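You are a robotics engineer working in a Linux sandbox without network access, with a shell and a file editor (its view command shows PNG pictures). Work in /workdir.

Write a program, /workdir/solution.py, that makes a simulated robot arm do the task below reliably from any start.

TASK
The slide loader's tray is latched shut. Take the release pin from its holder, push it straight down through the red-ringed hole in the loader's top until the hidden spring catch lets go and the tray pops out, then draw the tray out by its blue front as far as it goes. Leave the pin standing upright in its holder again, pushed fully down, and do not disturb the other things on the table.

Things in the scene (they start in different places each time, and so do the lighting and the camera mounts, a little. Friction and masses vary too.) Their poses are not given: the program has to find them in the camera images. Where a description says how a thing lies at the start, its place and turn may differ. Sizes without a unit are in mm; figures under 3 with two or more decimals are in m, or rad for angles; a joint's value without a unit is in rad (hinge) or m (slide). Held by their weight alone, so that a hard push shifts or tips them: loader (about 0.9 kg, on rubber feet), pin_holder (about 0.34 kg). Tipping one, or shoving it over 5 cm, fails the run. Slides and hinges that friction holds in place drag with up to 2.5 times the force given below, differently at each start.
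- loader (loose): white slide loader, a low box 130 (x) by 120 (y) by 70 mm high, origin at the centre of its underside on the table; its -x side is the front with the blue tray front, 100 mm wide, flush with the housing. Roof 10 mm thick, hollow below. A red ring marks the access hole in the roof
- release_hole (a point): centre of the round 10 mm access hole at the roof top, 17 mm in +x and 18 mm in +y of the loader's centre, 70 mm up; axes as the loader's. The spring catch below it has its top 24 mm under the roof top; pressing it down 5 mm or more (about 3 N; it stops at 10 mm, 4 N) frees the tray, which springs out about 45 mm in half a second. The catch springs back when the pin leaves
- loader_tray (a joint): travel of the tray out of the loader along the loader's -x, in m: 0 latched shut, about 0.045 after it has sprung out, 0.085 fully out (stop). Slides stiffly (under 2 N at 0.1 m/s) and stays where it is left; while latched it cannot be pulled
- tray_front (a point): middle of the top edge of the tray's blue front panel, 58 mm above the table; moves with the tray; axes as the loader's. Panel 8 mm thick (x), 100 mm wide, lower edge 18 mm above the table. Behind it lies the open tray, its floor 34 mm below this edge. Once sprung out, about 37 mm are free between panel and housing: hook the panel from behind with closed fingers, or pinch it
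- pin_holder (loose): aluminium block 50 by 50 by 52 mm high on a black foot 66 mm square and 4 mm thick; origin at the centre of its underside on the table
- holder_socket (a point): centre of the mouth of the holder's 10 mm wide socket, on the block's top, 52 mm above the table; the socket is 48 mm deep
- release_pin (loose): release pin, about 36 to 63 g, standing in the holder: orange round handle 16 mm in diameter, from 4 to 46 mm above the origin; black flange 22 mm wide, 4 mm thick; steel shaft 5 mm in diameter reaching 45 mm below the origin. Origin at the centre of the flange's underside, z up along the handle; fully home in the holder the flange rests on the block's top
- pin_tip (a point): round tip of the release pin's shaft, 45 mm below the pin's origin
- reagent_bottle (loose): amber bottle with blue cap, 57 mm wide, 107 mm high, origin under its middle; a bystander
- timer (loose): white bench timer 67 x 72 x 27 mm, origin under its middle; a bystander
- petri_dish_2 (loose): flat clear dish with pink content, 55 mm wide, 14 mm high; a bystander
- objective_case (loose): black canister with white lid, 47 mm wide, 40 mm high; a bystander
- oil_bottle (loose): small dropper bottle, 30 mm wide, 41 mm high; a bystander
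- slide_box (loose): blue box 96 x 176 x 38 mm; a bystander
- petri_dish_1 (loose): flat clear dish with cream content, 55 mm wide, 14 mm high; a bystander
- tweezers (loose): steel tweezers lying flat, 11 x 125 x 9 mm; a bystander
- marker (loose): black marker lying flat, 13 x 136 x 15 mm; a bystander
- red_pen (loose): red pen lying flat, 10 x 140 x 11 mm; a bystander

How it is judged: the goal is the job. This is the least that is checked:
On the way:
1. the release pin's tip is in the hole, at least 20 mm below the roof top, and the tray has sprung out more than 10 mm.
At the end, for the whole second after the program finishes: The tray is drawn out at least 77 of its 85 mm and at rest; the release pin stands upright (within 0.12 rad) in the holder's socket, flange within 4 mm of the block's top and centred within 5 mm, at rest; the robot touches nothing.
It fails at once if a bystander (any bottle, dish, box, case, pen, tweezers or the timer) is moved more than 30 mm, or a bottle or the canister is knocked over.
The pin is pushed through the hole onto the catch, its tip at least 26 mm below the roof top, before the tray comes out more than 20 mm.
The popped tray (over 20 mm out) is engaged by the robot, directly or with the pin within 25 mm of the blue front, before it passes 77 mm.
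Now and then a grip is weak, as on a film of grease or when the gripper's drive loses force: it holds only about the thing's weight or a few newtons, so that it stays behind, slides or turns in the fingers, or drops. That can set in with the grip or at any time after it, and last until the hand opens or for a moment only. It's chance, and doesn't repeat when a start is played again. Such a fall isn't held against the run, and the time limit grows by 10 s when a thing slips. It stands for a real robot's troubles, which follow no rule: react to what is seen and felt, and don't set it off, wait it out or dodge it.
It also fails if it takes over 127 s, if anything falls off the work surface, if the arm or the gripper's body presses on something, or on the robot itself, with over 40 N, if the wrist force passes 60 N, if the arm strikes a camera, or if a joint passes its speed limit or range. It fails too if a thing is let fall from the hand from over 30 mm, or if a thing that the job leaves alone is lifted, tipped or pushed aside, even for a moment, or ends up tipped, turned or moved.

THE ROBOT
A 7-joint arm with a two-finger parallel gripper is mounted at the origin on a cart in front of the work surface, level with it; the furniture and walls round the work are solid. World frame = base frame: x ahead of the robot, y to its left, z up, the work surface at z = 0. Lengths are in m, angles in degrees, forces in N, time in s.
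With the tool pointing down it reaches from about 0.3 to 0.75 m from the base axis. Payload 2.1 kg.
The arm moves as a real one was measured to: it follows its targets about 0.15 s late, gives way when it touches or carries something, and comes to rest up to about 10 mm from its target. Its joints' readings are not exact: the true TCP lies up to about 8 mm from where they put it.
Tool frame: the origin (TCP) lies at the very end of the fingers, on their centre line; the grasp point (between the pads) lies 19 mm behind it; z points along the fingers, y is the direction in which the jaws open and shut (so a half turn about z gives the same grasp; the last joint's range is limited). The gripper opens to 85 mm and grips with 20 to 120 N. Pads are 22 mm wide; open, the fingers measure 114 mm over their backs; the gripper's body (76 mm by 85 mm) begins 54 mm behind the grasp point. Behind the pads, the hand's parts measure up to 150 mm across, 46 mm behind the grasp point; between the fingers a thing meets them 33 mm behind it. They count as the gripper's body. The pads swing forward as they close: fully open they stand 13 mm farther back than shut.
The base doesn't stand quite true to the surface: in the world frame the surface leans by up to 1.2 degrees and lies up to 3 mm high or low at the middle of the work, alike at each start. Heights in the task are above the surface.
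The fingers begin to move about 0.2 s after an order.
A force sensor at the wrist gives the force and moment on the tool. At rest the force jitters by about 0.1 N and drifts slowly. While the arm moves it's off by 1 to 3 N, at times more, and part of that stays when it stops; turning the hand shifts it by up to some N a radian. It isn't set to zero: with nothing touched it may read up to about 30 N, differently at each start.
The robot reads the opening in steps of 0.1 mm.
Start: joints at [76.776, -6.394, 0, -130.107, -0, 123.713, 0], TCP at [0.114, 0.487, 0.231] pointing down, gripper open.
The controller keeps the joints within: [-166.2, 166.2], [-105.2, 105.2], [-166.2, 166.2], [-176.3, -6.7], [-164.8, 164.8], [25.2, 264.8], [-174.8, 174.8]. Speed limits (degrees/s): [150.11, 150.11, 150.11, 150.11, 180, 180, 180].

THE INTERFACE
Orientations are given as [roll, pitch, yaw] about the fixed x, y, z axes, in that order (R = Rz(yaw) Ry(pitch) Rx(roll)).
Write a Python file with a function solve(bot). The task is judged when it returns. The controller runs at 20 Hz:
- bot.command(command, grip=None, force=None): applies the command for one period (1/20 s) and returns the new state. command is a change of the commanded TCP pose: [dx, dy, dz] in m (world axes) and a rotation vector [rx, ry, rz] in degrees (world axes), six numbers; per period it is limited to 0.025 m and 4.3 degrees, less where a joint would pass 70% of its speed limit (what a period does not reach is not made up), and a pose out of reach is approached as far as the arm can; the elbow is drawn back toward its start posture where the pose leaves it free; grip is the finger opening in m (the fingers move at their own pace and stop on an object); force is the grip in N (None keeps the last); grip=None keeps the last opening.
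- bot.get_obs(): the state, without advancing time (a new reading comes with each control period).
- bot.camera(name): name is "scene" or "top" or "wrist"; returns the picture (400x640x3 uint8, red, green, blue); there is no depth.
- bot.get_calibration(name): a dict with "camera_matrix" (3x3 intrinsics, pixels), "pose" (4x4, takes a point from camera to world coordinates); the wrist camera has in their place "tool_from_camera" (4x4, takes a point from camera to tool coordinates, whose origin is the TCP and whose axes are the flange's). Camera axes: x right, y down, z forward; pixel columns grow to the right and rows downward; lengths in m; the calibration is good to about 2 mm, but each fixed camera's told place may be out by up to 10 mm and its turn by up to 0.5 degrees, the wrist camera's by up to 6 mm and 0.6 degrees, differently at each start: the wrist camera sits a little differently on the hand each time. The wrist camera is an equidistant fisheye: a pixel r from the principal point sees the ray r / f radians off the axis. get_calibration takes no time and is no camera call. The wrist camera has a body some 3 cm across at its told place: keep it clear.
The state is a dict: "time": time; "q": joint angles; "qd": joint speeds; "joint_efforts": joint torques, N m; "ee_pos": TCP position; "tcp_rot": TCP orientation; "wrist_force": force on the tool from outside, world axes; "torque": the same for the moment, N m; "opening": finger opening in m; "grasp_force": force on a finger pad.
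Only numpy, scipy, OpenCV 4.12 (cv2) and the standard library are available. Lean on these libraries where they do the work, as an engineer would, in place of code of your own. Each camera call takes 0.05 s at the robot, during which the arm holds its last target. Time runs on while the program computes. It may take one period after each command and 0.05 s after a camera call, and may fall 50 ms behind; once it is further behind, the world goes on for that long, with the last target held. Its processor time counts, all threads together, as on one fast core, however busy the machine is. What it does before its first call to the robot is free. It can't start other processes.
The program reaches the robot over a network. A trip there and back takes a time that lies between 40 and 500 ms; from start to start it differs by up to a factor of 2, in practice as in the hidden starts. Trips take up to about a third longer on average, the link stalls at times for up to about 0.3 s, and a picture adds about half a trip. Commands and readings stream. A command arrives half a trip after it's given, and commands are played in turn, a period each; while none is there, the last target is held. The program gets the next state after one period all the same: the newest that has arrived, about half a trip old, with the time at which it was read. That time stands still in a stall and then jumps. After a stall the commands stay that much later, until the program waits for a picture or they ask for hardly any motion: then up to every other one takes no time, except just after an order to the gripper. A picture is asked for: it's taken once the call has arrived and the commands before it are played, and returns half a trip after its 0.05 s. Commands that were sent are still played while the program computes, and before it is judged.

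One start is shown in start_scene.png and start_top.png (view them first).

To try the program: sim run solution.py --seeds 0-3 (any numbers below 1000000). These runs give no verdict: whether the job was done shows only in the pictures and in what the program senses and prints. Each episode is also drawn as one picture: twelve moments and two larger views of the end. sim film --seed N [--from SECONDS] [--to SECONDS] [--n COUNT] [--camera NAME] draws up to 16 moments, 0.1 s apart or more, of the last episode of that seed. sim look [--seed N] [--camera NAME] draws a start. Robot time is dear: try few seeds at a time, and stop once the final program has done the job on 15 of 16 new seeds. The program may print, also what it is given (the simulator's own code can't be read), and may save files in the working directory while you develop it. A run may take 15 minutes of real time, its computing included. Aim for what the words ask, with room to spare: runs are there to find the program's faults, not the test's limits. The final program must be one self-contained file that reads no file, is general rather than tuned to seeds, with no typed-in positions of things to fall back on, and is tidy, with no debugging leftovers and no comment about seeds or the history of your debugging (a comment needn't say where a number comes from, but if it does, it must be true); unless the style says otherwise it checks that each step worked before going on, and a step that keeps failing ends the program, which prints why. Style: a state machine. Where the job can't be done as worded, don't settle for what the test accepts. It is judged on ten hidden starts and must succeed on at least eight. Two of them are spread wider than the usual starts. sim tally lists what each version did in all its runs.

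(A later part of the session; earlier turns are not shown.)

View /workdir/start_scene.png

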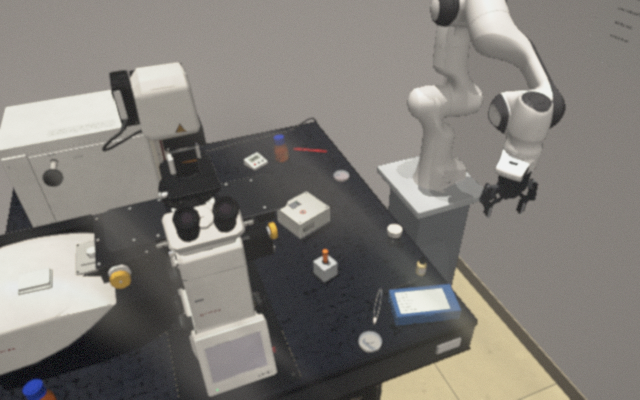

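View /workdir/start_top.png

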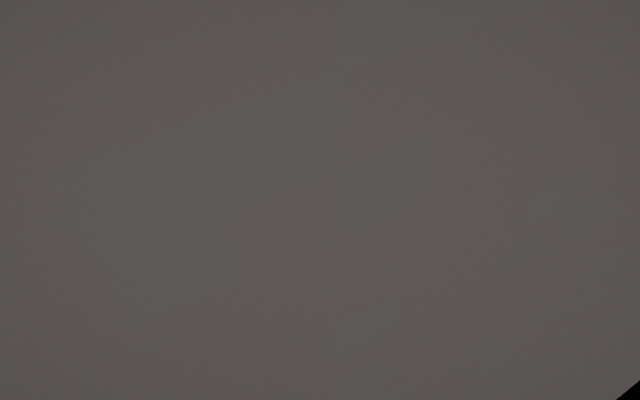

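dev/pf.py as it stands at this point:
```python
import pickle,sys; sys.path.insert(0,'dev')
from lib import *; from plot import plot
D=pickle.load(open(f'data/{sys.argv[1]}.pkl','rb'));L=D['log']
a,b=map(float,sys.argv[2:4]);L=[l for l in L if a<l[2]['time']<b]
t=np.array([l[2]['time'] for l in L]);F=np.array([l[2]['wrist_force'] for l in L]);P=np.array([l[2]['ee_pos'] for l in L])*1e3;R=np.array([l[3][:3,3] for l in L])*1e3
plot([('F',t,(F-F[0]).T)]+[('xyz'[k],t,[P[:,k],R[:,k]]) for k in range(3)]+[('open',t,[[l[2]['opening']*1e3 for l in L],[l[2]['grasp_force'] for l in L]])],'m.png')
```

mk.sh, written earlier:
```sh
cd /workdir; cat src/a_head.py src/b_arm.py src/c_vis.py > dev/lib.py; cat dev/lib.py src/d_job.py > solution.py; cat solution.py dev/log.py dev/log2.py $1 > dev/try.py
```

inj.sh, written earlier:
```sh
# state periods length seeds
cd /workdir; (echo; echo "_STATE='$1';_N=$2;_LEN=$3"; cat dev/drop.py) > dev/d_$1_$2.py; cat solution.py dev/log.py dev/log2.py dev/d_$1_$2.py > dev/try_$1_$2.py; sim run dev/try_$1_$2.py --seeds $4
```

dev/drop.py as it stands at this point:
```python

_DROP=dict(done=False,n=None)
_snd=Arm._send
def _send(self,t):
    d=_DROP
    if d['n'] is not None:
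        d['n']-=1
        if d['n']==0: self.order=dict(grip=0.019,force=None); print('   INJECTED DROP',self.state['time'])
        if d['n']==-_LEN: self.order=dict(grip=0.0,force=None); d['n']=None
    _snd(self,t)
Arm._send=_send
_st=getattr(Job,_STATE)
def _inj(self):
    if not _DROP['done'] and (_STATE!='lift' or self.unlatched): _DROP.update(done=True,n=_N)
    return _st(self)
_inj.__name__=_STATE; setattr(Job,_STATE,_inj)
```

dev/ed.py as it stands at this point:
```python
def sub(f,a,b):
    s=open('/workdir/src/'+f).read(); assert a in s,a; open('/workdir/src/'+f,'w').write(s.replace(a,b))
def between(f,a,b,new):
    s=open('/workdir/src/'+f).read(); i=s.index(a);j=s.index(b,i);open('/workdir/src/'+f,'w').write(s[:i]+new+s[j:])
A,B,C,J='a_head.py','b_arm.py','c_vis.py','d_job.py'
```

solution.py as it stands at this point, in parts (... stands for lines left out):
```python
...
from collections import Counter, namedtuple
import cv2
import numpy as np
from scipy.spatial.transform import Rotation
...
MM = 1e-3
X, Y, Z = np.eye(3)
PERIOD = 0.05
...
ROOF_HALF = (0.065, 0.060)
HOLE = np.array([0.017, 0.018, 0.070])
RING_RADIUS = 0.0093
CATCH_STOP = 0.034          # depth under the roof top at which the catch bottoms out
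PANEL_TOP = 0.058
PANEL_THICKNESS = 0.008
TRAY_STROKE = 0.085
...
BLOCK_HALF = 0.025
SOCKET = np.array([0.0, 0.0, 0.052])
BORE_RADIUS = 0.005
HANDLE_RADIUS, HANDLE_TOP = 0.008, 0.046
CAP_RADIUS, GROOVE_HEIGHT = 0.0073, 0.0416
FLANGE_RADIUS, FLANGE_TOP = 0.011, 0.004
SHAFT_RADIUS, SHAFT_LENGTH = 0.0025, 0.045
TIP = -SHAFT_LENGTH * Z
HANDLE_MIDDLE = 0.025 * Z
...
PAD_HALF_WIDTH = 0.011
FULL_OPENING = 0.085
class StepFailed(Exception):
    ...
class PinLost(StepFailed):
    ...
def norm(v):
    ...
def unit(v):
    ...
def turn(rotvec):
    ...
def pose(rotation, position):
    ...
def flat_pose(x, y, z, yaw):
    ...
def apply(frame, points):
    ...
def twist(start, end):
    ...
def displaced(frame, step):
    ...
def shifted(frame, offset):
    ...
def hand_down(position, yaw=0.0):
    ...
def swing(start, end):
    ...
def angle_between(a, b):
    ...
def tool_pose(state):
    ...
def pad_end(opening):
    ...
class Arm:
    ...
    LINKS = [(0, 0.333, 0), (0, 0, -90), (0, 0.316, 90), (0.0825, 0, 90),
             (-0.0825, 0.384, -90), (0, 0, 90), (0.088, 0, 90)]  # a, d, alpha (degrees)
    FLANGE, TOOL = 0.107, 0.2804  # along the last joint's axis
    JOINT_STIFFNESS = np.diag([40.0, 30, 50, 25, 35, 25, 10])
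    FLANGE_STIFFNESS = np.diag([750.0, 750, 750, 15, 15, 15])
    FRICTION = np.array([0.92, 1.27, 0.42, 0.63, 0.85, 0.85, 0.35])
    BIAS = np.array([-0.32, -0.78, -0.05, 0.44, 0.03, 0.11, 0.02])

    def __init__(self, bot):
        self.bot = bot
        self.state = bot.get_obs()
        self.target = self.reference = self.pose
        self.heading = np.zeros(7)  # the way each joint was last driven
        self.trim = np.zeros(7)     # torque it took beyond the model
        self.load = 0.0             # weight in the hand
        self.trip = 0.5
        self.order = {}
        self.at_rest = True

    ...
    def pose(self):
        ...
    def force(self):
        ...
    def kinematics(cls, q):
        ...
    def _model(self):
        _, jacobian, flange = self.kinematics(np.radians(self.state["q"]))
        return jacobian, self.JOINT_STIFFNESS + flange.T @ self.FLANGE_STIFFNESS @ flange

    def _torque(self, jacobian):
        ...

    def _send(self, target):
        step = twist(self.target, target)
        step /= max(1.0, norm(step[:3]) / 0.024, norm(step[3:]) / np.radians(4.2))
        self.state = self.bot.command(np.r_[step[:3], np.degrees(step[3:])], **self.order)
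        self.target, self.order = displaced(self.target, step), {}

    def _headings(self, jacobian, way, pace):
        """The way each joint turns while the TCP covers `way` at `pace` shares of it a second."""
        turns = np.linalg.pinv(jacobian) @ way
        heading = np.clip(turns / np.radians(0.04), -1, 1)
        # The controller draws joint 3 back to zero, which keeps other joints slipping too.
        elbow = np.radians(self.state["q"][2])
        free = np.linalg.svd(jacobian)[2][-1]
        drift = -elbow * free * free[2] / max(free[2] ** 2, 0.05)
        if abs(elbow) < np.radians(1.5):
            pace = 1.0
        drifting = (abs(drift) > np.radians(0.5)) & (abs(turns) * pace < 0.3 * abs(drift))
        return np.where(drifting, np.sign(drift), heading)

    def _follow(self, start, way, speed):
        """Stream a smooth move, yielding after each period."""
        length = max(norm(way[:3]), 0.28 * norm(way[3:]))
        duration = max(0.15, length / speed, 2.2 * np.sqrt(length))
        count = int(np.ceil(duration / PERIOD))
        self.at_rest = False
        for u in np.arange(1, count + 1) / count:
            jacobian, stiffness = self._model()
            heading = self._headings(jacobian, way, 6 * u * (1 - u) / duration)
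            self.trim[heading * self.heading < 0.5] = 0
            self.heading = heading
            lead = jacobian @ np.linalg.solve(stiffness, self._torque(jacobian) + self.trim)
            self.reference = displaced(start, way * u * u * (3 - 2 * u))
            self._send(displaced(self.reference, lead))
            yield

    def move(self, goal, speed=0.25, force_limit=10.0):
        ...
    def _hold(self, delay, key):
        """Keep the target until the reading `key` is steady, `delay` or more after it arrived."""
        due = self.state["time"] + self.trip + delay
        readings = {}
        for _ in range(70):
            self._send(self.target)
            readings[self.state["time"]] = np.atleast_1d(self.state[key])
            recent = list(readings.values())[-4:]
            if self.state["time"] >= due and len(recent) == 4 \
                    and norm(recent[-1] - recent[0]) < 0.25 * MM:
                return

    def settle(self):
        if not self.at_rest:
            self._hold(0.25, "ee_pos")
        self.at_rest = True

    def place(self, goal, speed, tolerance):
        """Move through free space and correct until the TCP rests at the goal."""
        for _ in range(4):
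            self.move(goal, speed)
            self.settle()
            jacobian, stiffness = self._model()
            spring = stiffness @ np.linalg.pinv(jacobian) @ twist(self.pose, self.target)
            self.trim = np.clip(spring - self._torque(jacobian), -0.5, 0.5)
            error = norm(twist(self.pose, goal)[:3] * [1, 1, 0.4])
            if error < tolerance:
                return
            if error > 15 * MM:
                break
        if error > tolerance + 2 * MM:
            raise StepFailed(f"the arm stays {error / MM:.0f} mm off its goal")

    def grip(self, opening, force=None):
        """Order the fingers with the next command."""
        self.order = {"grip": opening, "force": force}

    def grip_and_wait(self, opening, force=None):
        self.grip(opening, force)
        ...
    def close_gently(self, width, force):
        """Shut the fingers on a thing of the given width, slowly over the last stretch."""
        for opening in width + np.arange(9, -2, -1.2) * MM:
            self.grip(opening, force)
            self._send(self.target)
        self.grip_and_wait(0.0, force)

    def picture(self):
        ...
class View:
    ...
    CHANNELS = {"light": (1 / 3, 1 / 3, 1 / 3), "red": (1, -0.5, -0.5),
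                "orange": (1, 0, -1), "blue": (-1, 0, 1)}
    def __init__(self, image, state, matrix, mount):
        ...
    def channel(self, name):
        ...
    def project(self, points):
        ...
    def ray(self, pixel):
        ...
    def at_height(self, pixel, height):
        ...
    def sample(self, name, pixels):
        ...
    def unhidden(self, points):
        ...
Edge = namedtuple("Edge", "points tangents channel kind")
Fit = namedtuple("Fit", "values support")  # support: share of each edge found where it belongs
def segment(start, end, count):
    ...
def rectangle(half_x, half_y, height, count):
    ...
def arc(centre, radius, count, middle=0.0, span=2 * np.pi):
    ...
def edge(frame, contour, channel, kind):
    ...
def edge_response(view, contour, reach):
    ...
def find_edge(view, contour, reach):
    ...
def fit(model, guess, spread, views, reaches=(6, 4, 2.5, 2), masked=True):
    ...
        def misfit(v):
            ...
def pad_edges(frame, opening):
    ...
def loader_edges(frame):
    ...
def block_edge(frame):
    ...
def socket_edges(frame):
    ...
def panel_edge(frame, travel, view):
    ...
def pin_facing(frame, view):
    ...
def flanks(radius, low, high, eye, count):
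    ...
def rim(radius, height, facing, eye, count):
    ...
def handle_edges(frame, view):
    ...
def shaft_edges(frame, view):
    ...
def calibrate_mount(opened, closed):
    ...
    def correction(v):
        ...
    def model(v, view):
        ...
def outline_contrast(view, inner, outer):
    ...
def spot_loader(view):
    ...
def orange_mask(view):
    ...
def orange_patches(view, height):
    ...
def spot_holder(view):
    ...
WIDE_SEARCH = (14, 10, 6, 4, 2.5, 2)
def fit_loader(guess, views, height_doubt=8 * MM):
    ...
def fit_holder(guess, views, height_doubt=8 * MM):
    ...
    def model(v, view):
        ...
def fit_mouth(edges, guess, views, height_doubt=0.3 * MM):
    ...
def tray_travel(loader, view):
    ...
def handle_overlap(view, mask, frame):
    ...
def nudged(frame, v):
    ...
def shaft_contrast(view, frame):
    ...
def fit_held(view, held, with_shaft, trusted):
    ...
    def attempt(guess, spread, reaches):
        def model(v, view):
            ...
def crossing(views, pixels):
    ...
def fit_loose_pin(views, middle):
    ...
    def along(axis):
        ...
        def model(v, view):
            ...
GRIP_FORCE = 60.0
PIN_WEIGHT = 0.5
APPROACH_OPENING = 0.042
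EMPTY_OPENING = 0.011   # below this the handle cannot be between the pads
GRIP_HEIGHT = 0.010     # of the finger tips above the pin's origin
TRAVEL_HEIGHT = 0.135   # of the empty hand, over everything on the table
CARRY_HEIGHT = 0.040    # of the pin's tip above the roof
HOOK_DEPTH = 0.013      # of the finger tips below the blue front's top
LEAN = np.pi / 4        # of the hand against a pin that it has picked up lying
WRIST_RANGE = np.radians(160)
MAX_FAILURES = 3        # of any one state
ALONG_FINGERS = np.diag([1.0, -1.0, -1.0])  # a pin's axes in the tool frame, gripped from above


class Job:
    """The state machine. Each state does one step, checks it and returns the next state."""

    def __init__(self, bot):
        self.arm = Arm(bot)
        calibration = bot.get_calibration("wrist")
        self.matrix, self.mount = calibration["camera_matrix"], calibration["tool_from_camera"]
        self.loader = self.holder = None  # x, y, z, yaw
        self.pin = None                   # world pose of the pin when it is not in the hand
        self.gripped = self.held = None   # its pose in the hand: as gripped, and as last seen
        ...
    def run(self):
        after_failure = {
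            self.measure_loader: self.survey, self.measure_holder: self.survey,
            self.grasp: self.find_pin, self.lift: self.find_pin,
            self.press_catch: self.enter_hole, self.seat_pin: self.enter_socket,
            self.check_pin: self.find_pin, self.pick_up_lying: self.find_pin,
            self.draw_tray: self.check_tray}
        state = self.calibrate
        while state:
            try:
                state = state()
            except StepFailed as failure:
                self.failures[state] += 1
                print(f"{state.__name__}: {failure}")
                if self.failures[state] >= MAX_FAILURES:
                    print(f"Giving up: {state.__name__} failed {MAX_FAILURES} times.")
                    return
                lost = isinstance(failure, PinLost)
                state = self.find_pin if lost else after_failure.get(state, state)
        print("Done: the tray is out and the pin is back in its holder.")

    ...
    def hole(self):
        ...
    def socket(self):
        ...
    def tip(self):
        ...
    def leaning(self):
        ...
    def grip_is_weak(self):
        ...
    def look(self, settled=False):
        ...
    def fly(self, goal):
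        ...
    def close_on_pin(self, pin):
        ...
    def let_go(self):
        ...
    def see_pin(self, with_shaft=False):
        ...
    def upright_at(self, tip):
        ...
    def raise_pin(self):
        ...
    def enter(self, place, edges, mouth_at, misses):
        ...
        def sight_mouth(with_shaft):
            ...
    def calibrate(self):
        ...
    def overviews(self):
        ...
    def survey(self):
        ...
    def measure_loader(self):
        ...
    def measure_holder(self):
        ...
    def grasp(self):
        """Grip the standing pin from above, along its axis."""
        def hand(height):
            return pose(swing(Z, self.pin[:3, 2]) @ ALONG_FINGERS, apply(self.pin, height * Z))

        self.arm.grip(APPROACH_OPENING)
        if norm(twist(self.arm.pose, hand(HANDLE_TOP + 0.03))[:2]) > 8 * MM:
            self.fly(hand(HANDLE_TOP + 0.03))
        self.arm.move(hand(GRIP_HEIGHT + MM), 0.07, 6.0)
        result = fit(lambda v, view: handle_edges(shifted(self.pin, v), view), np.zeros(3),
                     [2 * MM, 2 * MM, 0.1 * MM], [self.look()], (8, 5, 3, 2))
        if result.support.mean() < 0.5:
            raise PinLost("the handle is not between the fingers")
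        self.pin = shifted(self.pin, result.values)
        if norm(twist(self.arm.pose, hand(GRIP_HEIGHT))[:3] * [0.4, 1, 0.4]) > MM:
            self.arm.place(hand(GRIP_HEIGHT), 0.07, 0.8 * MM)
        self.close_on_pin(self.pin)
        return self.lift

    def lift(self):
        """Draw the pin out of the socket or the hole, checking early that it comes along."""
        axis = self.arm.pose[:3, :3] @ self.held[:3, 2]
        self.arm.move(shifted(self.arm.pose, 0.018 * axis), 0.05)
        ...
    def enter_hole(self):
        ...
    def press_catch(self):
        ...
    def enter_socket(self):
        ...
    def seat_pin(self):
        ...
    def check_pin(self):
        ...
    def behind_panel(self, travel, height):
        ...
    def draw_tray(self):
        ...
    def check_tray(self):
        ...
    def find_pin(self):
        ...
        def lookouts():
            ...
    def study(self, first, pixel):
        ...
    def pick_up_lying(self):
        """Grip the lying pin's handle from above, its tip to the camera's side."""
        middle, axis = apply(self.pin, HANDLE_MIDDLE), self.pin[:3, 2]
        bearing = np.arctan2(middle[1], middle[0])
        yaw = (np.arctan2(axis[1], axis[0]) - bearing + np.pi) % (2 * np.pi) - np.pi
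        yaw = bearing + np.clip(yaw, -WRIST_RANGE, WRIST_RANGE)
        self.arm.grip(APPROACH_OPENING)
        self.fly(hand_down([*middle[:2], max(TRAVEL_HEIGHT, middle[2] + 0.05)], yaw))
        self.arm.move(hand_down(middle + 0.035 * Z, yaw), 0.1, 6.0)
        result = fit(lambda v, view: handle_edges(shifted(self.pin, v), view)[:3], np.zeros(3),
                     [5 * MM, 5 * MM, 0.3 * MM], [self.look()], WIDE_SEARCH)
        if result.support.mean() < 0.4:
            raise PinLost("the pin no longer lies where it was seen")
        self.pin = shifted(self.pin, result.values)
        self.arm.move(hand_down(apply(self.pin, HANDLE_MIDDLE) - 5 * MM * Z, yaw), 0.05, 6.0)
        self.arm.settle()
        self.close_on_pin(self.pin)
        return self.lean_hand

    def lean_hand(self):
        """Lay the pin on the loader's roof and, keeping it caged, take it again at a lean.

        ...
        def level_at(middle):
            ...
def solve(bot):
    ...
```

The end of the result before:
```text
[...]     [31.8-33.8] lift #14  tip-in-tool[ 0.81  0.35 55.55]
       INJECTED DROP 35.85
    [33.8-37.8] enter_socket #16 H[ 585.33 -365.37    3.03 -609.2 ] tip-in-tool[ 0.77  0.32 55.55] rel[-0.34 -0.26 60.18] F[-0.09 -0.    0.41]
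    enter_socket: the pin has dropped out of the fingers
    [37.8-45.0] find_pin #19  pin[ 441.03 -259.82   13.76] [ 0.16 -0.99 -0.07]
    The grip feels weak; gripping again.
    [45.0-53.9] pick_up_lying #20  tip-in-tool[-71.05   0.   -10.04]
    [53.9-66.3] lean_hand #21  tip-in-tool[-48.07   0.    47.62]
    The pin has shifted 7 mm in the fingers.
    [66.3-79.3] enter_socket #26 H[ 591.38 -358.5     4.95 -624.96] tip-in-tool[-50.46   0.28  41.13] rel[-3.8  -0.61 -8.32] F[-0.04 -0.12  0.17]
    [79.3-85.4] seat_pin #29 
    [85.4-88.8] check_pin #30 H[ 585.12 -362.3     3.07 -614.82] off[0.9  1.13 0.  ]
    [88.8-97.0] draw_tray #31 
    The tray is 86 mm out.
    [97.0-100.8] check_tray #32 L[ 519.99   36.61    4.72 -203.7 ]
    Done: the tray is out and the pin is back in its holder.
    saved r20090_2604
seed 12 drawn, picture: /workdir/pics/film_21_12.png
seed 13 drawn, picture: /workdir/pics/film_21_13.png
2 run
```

```bash
cd /workdir; cat > dev/t10.py <<'E'
import pickle,sys; sys.path.insert(0,'dev')
from lib import *
np.set_printoptions(precision=1,suppress=True,linewidth=190)
lim=np.array([150]*4+[180]*3)
for n in sys.argv[1:]:
    D=pickle.load(open(f'data/{n}.pkl','rb'));L=D['log'];print(n)
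    Q=np.array([l[2]['q'] for l in L]);print(' q range',Q.min(0),Q.max(0))
    last=-9
    for l in L:
        s=l[2];r=abs(s['qd'])/lim
        if r.max()>.55 and s['time']>last+.25: last=s['time'];print('  ',round(last,1),s['qd'],s['q'],s['ee_pos']*1e3)
E
python3 dev/t10.py r20229_2609 r20086_2606 r20057_2602 r20090_2604; python3 dev/pf.py r20229_2609 72 128
```

View /workdir/m.png

View /workdir/pics/film_23_9.png

```text
r20229_2609
 q range [ -51.   -38.7  -29.2 -150.8  -62.4   89.  -140.5] [ 76.8  37.8  32.7 -91.9  81.4 161.5  76.9]
   69.4 [ 37.8  -1.2 -20.7  -7.7 -98.2   0.  100.5] [ -11.2   13.5   -4.9 -132.1  -27.   145.9  -83.8] [ 503.7 -188.9   77.2]
   73.7 [-22.8   0.3  -0.1  13.6 101.2  -0.3 -96.6] [  -3.1    4.6  -12.  -128.8  -23.9  134.3  -87.3] [ 510.4 -198.5  169.5]
   107.7 [ 22.   -7.8   3.7  -4.5 -35.6  43.6 108.3] [  14.5    8.2   12.7 -136.7   75.5  152.7 -104.3] [483.7 309.  126. ]
   108.0 [ 13.3  -1.1  -6.9  -1.9 -87.8   9.7 123.1] [  19.5    7.1   12.6 -137.6   56.5  160.9  -69.6] [482.3 316.1 130. ]
   108.3 [ 19.5  -0.4 -18.2   2.3 -87.2  -0.  123.8] [  23.6    6.9    9.  -137.6   33.7  161.5  -37.7] [482.5 316.1 130.8]
r20086_2606
 q range [ -46.5  -38.7  -26.1 -160.3  -51.5   94.2 -155.7] [ 76.8  42.7  38.9 -85.   73.9 155.2  22.3]
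   83.5 [ 11.8 -15.9  28.7  -9.2  -4.7  44.3 103.7] [  -1.1  -13.5    9.7 -159.1   67.7  143.7 -108.5] [402.6 139.8 135.1]
   83.7 [ -6.1  -5.8  32.7  -0.2 -53.1  17.8 122.4] [  -0.5  -16.2   18.  -160.3   59.2  152.1  -78.4] [401.4 151.7 138.2]
   84.0 [-30.2  -1.3  41.7   8.6 -66.4  -0.9 125. ] [  -6.7  -17.5   28.7 -159.5   41.3  153.3  -44.3] [399.4 155.8 138.8]
r20057_2602
 q range [ -24.3  -38.7  -21.6 -155.2  -70.   101.   -90.5] [  76.8   26.9   16.4 -103.    52.4  156.9  139. ]
   61.0 [ 22.7   0.3   9.4   6.6 -99.7   0.4  98.3] [  -8.6    1.4   14.5 -130.6    8.7  130.8   89.5] [509.1  76.7 171. ]
   80.2 [ -24.3  -10.1   -0.    -9.6   31.    41.6 -104. ] [  -1.3   10.8  -15.5 -131.7  -63.5  147.6  100.8] [ 540.3 -241.4  135.3]
   80.5 [ -21.4   -1.7   14.2   -0.9   81.2    8.3 -125.5] [  -7.6    9.1  -14.3 -133.3  -46.1  155.6   65.8] [ 536.2 -250.   135.9]
   80.8 [ -26.9    0.1   20.     8.2   73.7   -8.9 -126.3] [ -14.9    8.9   -8.7 -132.6  -21.8  155.9   27.2] [ 535.3 -251.9  136.4]
r20090_2604
 q range [ -39.5  -38.7  -22.6 -157.5  -62.7  102.9  -35.6] [ 76.8  37.4  18.4 -85.9  48.5 157.6 133.5]
   87.0 [ -33.4  -10.    16.9   -7.2   35.4   30.3 -101.3] [  -4.6   22.9  -19.8 -116.7  -56.9  149.5   92.5] [ 587.6 -339.1  135.5]
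   87.3 [ -45.6   -3.9   39.9    0.1   71.6    0.2 -122.4] [ -17.1   20.9  -11.  -117.5  -39.8  154.5   56.1] [ 583.2 -347.3  134.9]
   87.6 [ -39.8    0.7   35.2   17.3   52.1  -31.5 -119.9] [ -30.8   20.6    1.2 -115.1  -20.6  151.4   18.8] [ 580.6 -352.6  138.7]
```

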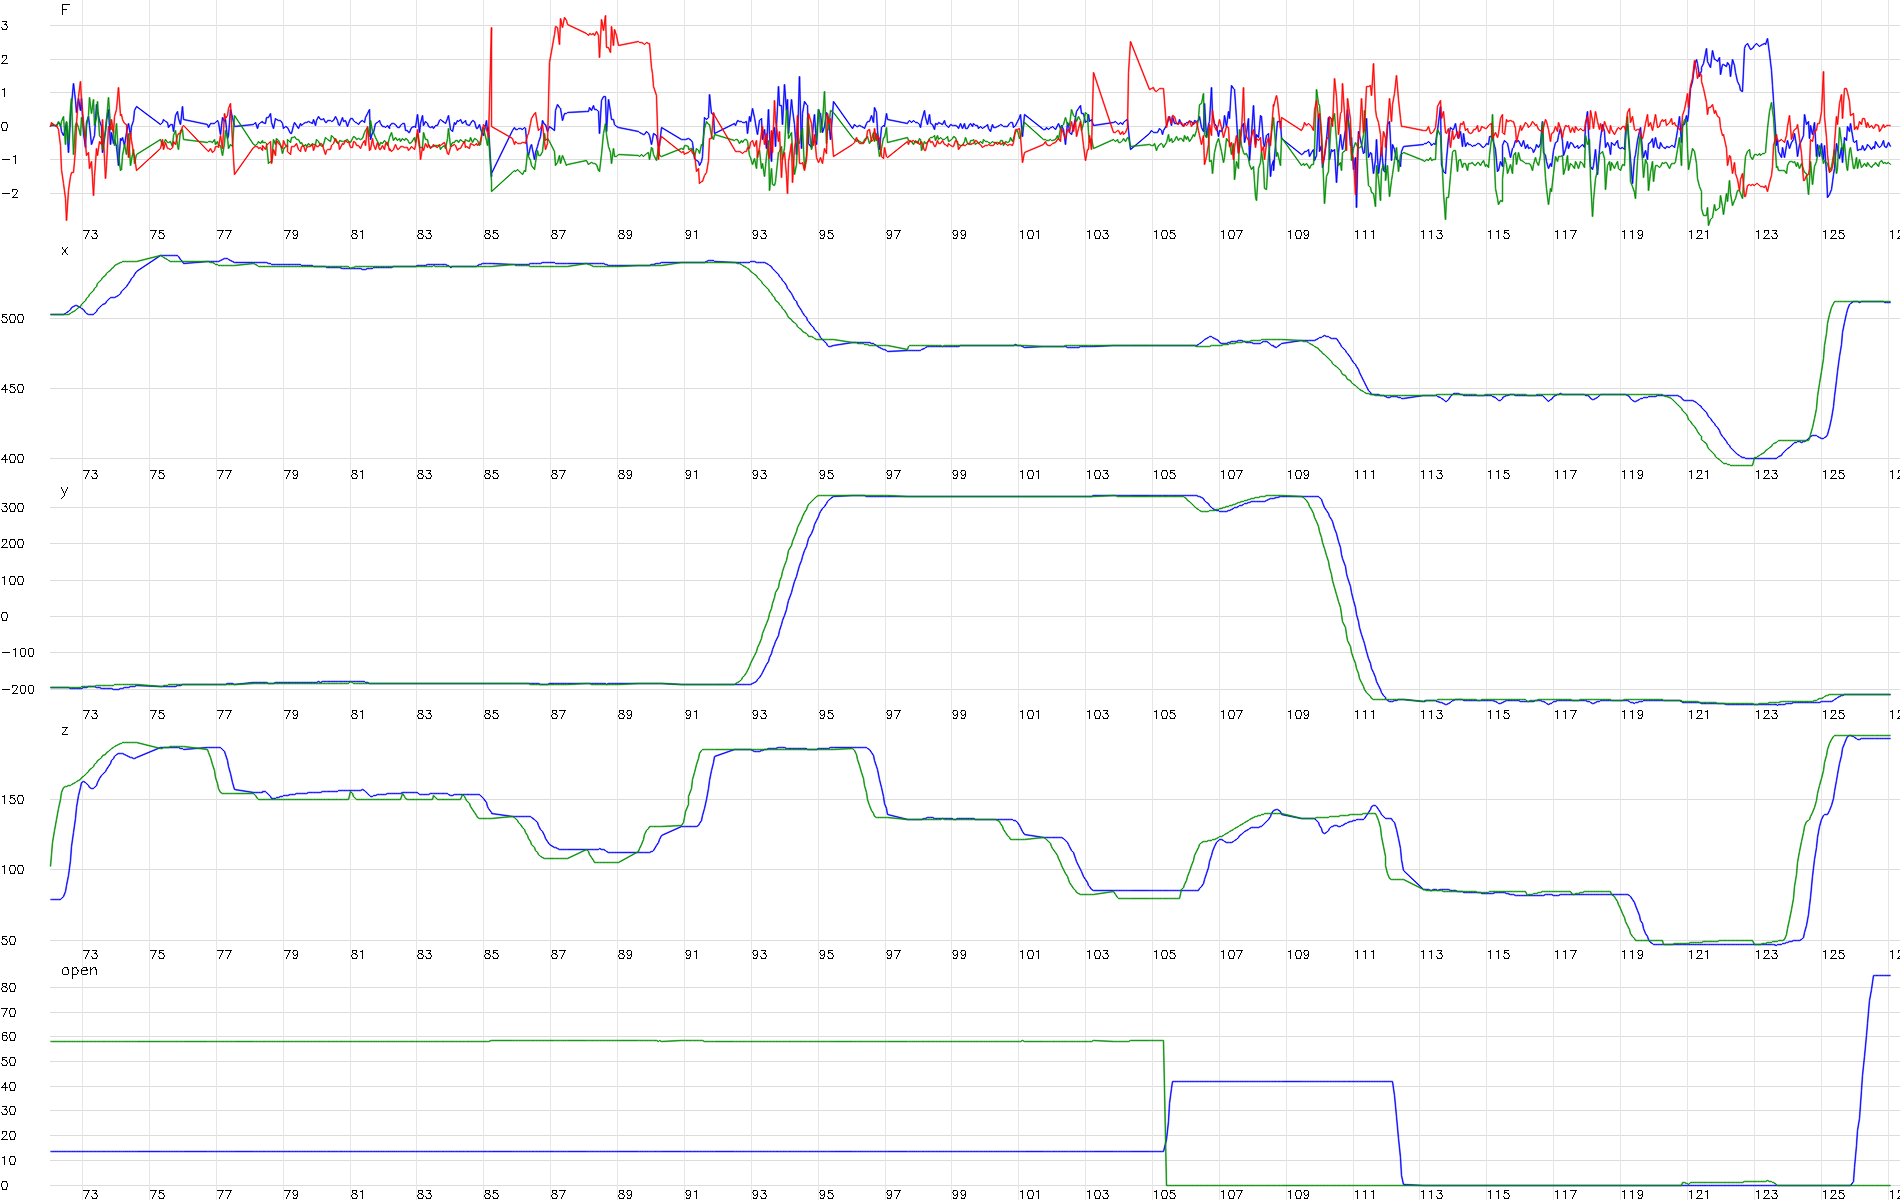

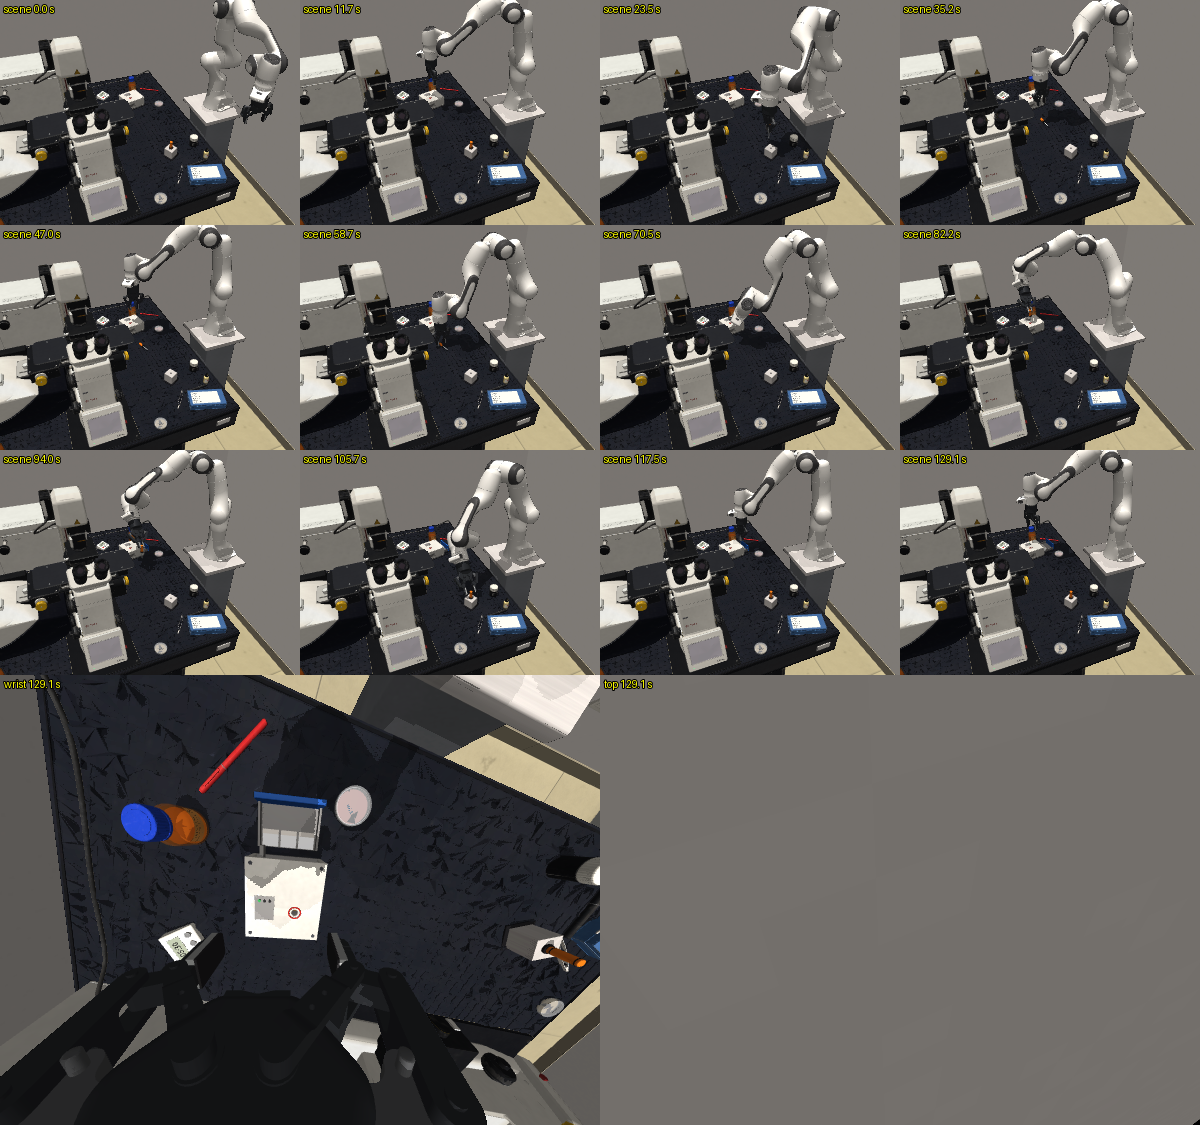

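```bash
cd /workdir; PYTHONPATH=dev python3 - <<'E'
from ed import *
sub(B,"\n    def __init__(self, bot):","    JOINT_STEP = 0.55 * np.radians([150] * 4 + [180] * 3) * PERIOD  # short of the controller's cap\n\n    def __init__(self, bot):")
sub(B,"        self.heading = np.zeros(7)  #","        self.joints = np.radians(self.state[\"q\"])  # where the commands sent so far will put them\n        self.heading = np.zeros(7)  #")
sub(B,'self.kinematics(np.radians(self.state["q"]))','self.kinematics(self.joints)')
between(B,"    def _send(self","    def _headings",'''    def _send(self, target, step=None):
        step = np.zeros(6) if step is None else step
        self.state = self.bot.command(np.r_[step[:3], np.degrees(step[3:])], **self.order)
        self.target, self.order = displaced(self.target, step), {}

''')
s=open('/workdir/src/'+B).read()
s=s.replace("def _send(self, target, step=None):\n        step = np.zeros(6) if step is None else step\n","def _send(self, step=np.zeros(6)):\n").replace("self._send(self.target)","self._send()")
open('/workdir/src/'+B,'w').write(s)
sub(B,'''            self._send(displaced(self.reference, lead))
            yield
''','''            excess = np.inf
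            while excess > 1:
                step = twist(self.target, displaced(self.reference, lead))
                turns = np.linalg.pinv(jacobian) @ step
                excess = max(1.0, norm(step[:3]) / 0.024, norm(step[3:]) / np.radians(4.2),
                             *abs(turns) / self.JOINT_STEP)
                self.joints = self.joints + turns / excess
                self._send(step / excess)
                yield
''')
sub(B,"        self.at_rest = False\n        for u in","        if self.at_rest:\n            self.joints = np.radians(self.state[\"q\"])\n        self.at_rest = False\n        for u in")
sub(B,"0.28 * norm(way[3:]))","0.28 * abs(way[5]), 0.34 * norm(way[3:5]))\n        length = max(length, 0.28 * norm(way[3:]))")
sub(B,"        length = max(norm(way[:3]), 0.28 * abs(way[5]), 0.34 * norm(way[3:5]))\n        length = max(length, 0.28 * norm(way[3:]))","        length = max(norm(way[:3]), norm(way[3:] * [0.34, 0.34, 0.29]))")
between(B,"    def place(self","    def grip(self",'''    def _learn_friction(self):
        """At rest in free space the spring's torque shows what the friction really is."""
        self.joints = np.radians(self.state["q"])
        jacobian, stiffness = self._model()
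        spring = stiffness @ np.linalg.pinv(jacobian) @ twist(self.pose, self.target)
        # More than friction can bear means that the controller's target is not where we think.
        possible = np.clip(spring, self.BIAS - 1.6 * self.FRICTION, self.BIAS + 1.6 * self.FRICTION)
        self.target = displaced(self.target, jacobian @ np.linalg.solve(stiffness, possible - spring))
        self.trim = np.clip(possible - self._torque(jacobian), -0.5, 0.5)

    def place(self, goal, speed, tolerance):
        """Move through free space and correct until the TCP rests at the goal."""
        for _ in range(4):
            self.move(goal, speed)
            self.settle()
            self._learn_friction()
            error = norm(twist(self.pose, goal)[:3] * [1, 1, 0.4])
            if error < tolerance:
                return
            if error > 15 * MM:
                break
        if error > tolerance + 2 * MM:
            raise StepFailed(f"the arm stays {error / MM:.0f} mm off its goal")

''')
sub(J,"self.check_pin: self.find_pin, self.pick_up_lying: self.find_pin,\n            self.draw_tray","self.check_pin: self.find_pin, self.draw_tray")
sub(J,'''        self.close_on_pin(self.pin)
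        return self.lean_hand''','''        self.close_on_pin(self.pin)
        self.arm.move(shifted(self.arm.pose, 0.015 * Z), 0.06)
        self.arm.settle()
        if self.arm.state["opening"] < EMPTY_OPENING or self.grip_is_weak:
            self.let_go()
            raise StepFailed("the grip gives way as the pin is picked up")
        return self.lean_hand''')
sub(J,"        self.fly(hand_down([*middle[:2], max(TRAVEL_HEIGHT, middle[2] + 0.05)], yaw))","        if norm((self.arm.pose[:3, 3] - middle)[:2]) > 0.015 or not self.failures[self.pick_up_lying]:\n            self.fly(hand_down([*middle[:2], TRAVEL_HEIGHT], yaw))")
sub(J,"        if norm((self.arm.pose[:3, 3] - middle)[:2]) > 0.015 or not self.failures[self.pick_up_lying]:\n            self.fly(hand_down([*middle[:2], TRAVEL_HEIGHT], yaw))","        self.fly(hand_down([*middle[:2], TRAVEL_HEIGHT], yaw))")
E
sed -i 's/def _send(self,t):/def _send(self,*t):/; s/_snd(self,t)/_snd(self,*t)/' dev/drop.py; sh mk.sh
(sh inj.sh lift 1 8 14 > o1.txt & sh inj.sh enter_hole 62 8 15 > o2.txt & sh inj.sh enter_socket 28 2 16 > o3.txt & sh inj.sh enter_hole 30 8 17 > o4.txt; wait); cat o1.txt o2.txt o3.txt o4.txt
```

```text
seed 14: ran (77.23 s, 0.22 s of it while the program computed)
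  peaks (forces smoothed over 0.04 s; joint_speed as a share of its limit): {'wrist_N': 6.82, 'joint_speed': 0.39}
  printed:
    [0.0-2.1] calibrate #1 
    [2.1-5.4] survey #2 
    [5.4-10.6] measure_loader #4 L[551.99 -27.82   4.8  271.04]
    [10.6-15.1] measure_holder #6 H[547.49 363.38   4.86 245.05]
    [15.1-19.9] grasp #7  tip-in-tool[ 0.3   0.   55.58]
    [19.9-22.2] lift #8  tip-in-tool[ 0.34  0.74 54.9 ]
    [22.2-29.3] enter_hole #12 L[551.85 -26.03   4.87 270.55] tip-in-tool[ 0.44  0.58 54.61] rel[ -0.41  -0.55 -10.23] F[ 0.19 -0.01  0.18]
    [29.3-31.5] press_catch #13  tip-in-tool[ 0.5   0.67 54.93] rel[  0.07  -0.25 -34.05] F[-0.1   0.25  3.25]
       INJECTED DROP 31.4667
    [31.5-32.7] lift #14  tip-in-tool[ 0.5   0.67 54.93]
    lift: the pin has dropped out of the fingers
    [32.7-39.9] find_pin #17  pin[567.72  -4.6   77.72] [0.38 0.04 0.92]
    [39.9-46.4] grasp #18  tip-in-tool[ 0.23  0.   54.96]
    [46.4-48.5] lift #19  tip-in-tool[-0.23  0.22 55.18]
    [48.5-59.2] enter_socket #24 H[545.68 364.61   4.96 237.37] tip-in-tool[-0.69  0.74 55.38] rel[-0.91 -1.47 -9.77] F[ 0.12 -0.04 -0.1 ]
    [59.2-62.8] seat_pin #25 
    [62.8-64.0] check_pin #26 H[545.97 363.35   5.   243.61] off[-0.49 -1.02  0.  ]
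    [64.0-72.0] draw_tray #27 
    The tray is 85 mm out.
    [72.0-75.7] check_tray #28 L[551.49 -28.38   4.86 266.89]
    Done: the tray is out and the pin is back in its holder.
    saved r20605_2772
seed 14 drawn, picture: /workdir/pics/film_25_14.png
1 run
seed 15: ran (56.93 s, 0.4 s of it while the program computed)
  peaks (forces smoothed over 0.04 s; joint_speed as a share of its limit): {'wrist_N': 5.42, 'joint_speed': 0.4}
  printed:
    [0.0-2.3] calibrate #1 
    [2.3-5.7] survey #2 
    [5.7-11.3] measure_loader #4 L[ 570.23  -91.36    3.58 -380.86]
    [11.3-16.3] measure_holder #6 H[ 422.67  200.34    0.68 -201.36]
    [16.3-19.4] grasp #7  tip-in-tool[-0.53  0.   54.49]
    [19.4-21.9] lift #8  tip-in-tool[-0.23  0.87 53.69]
       INJECTED DROP 26.125
    [21.9-29.4] enter_hole #12 L[ 569.61  -89.92    3.64 -381.3 ] tip-in-tool[ 0.22  0.84 53.44] rel[ 1.51 -1.55 -6.4 ] F[-0.31 -0.16  4.36]
    enter_hole: the pin has dropped out of the fingers
    [29.4-37.0] find_pin #15  pin[607.09 -85.08  86.16] [-0.08 -0.11  0.99]
    [37.0-39.5] grasp #16 
    grasp: the handle is not between the fingers
    [39.5-46.9] find_pin #19  pin[602.21 -85.04  81.51] [ 0.08 -0.11  0.99]
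    [46.9-51.6] grasp #20  tip-in-tool[ 0.2   0.   54.53]
    [51.6-53.8] lift #21  tip-in-tool[-0.17  0.22 55.78]
    [53.8-54.8] enter_hole #22 L[ 569.61  -89.92    3.64 -381.3 ] tip-in-tool[-0.17  0.22 55.78] rel[17.04 -2.34 41.76] F[ 0.17 -0.02 -0.57]
    enter_hole: the pin is not seen between the fingers
    [54.8-55.4] enter_hole #23 L[ 569.61  -89.92    3.64 -381.3 ] tip-in-tool[-0.17  0.22 55.78] rel[17.04 -2.38 41.75] F[ 0.17  0.   -0.69]
    enter_hole: the pin is not seen between the fingers
    Giving up: enter_hole failed 3 times.
    saved r20587_2769
seed 15 drawn, picture: /workdir/pics/film_24_15.png
1 run
seed 16: ran (89.55 s, 0.5 s of it while the program computed)
  peaks (forces smoothed over 0.04 s; joint_speed as a share of its limit): {'wrist_N': 8.32, 'joint_speed': 0.47}
  printed:
    [0.0-1.9] calibrate #1 
    [1.9-5.0] survey #2 
    [5.0-9.3] measure_loader #4 L[ 537.88   22.81    4.32 -133.73]
    [9.3-13.4] measure_holder #6 H[ 501.88 -292.77    3.25  411.9 ]
    [13.4-17.1] grasp #7  tip-in-tool[-0.04  0.   54.89]
    [17.1-19.3] lift #8  tip-in-tool[ 1.03 -0.09 54.84]
    [19.3-24.9] enter_hole #12 L[ 537.24   23.28    4.55 -135.39] tip-in-tool[ 1.67 -0.04 55.02] rel[ -0.82   0.11 -10.13] F[-0.32  0.28 -0.07]
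    [24.9-26.8] press_catch #13  tip-in-tool[ 1.51  0.04 55.  ] rel[ -0.64  -0.61 -33.26] F[-0.88 -0.18  4.31]
    [26.8-28.6] lift #14  tip-in-tool[ 1.66 -0.04 55.02]
       INJECTED DROP 30.3083
    [28.6-31.7] enter_socket #16 H[ 501.88 -292.77    3.25  411.9 ] tip-in-tool[ 1.74 -0.11 54.95] rel[-0.09 -0.23 59.92] F[-0.11  0.14  0.48]
    enter_socket: the pin has dropped out of the fingers
    [31.7-38.0] find_pin #19  pin[ 611.11 -322.6    14.91] [-0.76 -0.65 -0.07]
    [38.0-46.5] pick_up_lying #20  tip-in-tool[-70.84   0.    -9.01]
    [46.5-58.9] lean_hand #21  tip-in-tool[-49.02   0.    48.19]
    The pin has shifted 6 mm in the fingers.
    [58.9-68.7] enter_socket #26 H[ 505.61 -288.68    3.46  414.38] tip-in-tool[-49.76  -0.06  42.88] rel[-3.09 -1.47 -7.71] F[-0.03  0.11  0.1 ]
    [68.7-73.0] seat_pin #28 
    [73.0-77.0] check_pin #29 H[ 502.34 -292.9     3.14  411.69] off[-1.58  1.04  0.  ]
    [77.0-84.4] draw_tray #30 
    The tray is 85 mm out.
    [84.4-88.1] check_tray #31 L[ 538.11   22.01    4.65 -135.79]
    Done: the tray is out and the pin is back in its holder.
    saved r20667_2773
seed 16 drawn, picture: /workdir/pics/film_26_16.png
1 run
seed 17: ran (89.93 s, 0.58 s of it while the program computed)
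  peaks (forces smoothed over 0.04 s; joint_speed as a share of its limit): {'wrist_N': 6.77, 'joint_speed': 0.5}
  printed:
    [0.0-1.9] calibrate #1 
    [1.9-5.1] survey #2 
    [5.1-10.2] measure_loader #4 L[ 670.77 -140.27    6.39 -120.27]
    [10.2-14.8] measure_holder #6 H[476.78 179.55   1.51 125.65]
    [14.8-17.9] grasp #7  tip-in-tool[ 0.6   0.   54.62]
    [17.9-20.1] lift #8  tip-in-tool[ 0.68  0.84 53.66]
       INJECTED DROP 22.05
    [20.1-23.6] enter_hole #10 L[ 670.77 -140.27    6.39 -120.27] tip-in-tool[ 0.54  0.86 53.68] rel[-3.14  0.42 43.25] F[10.29  0.87 -3.15]
    enter_hole: the pin has dropped out of the fingers
    [23.6-30.1] find_pin #13  pin[680.39   4.18  16.94] [ 0.53  0.85 -0.06]
    [30.1-37.0] pick_up_lying #14  tip-in-tool[-70.74   0.    -9.48]
    [37.0-48.3] lean_hand #15  tip-in-tool[-52.34   0.    49.18]
    The pin has shifted 8 mm in the fingers.
    [48.3-57.1] enter_hole #19 L[ 665.93 -142.58    3.45 -116.43] tip-in-tool[-51.85  -0.02  41.21] rel[-0.1   3.22 -8.78] F[ 0.17 -0.26  0.11]
    [57.1-59.1] press_catch #20  tip-in-tool[-51.57   0.04  41.34] rel[ -0.49   2.97 -30.79] F[0.2  0.24 2.93]
    [59.1-61.0] lift #21  tip-in-tool[-51.94  -0.03  41.13]
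    [61.0-68.9] enter_socket #25 H[469.53 174.67   4.31 128.97] tip-in-tool[-51.8   -0.02  41.21] rel[-0.8   0.04 -6.99] F[0.19 0.29 0.1 ]
    [68.9-73.4] seat_pin #27 
    [73.4-77.4] check_pin #28 H[475.76 179.28   1.54 121.09] off[-0.99 -1.95  0.  ]
    [77.4-84.9] draw_tray #29 
    The tray is 84 mm out.
    [84.9-88.5] check_tray #30 L[ 670.82 -141.09    6.4  -121.38]
    Done: the tray is out and the pin is back in its holder.
    saved r20642_2778
seed 17 drawn, picture: /workdir/pics/film_27_17.png
1 run
```

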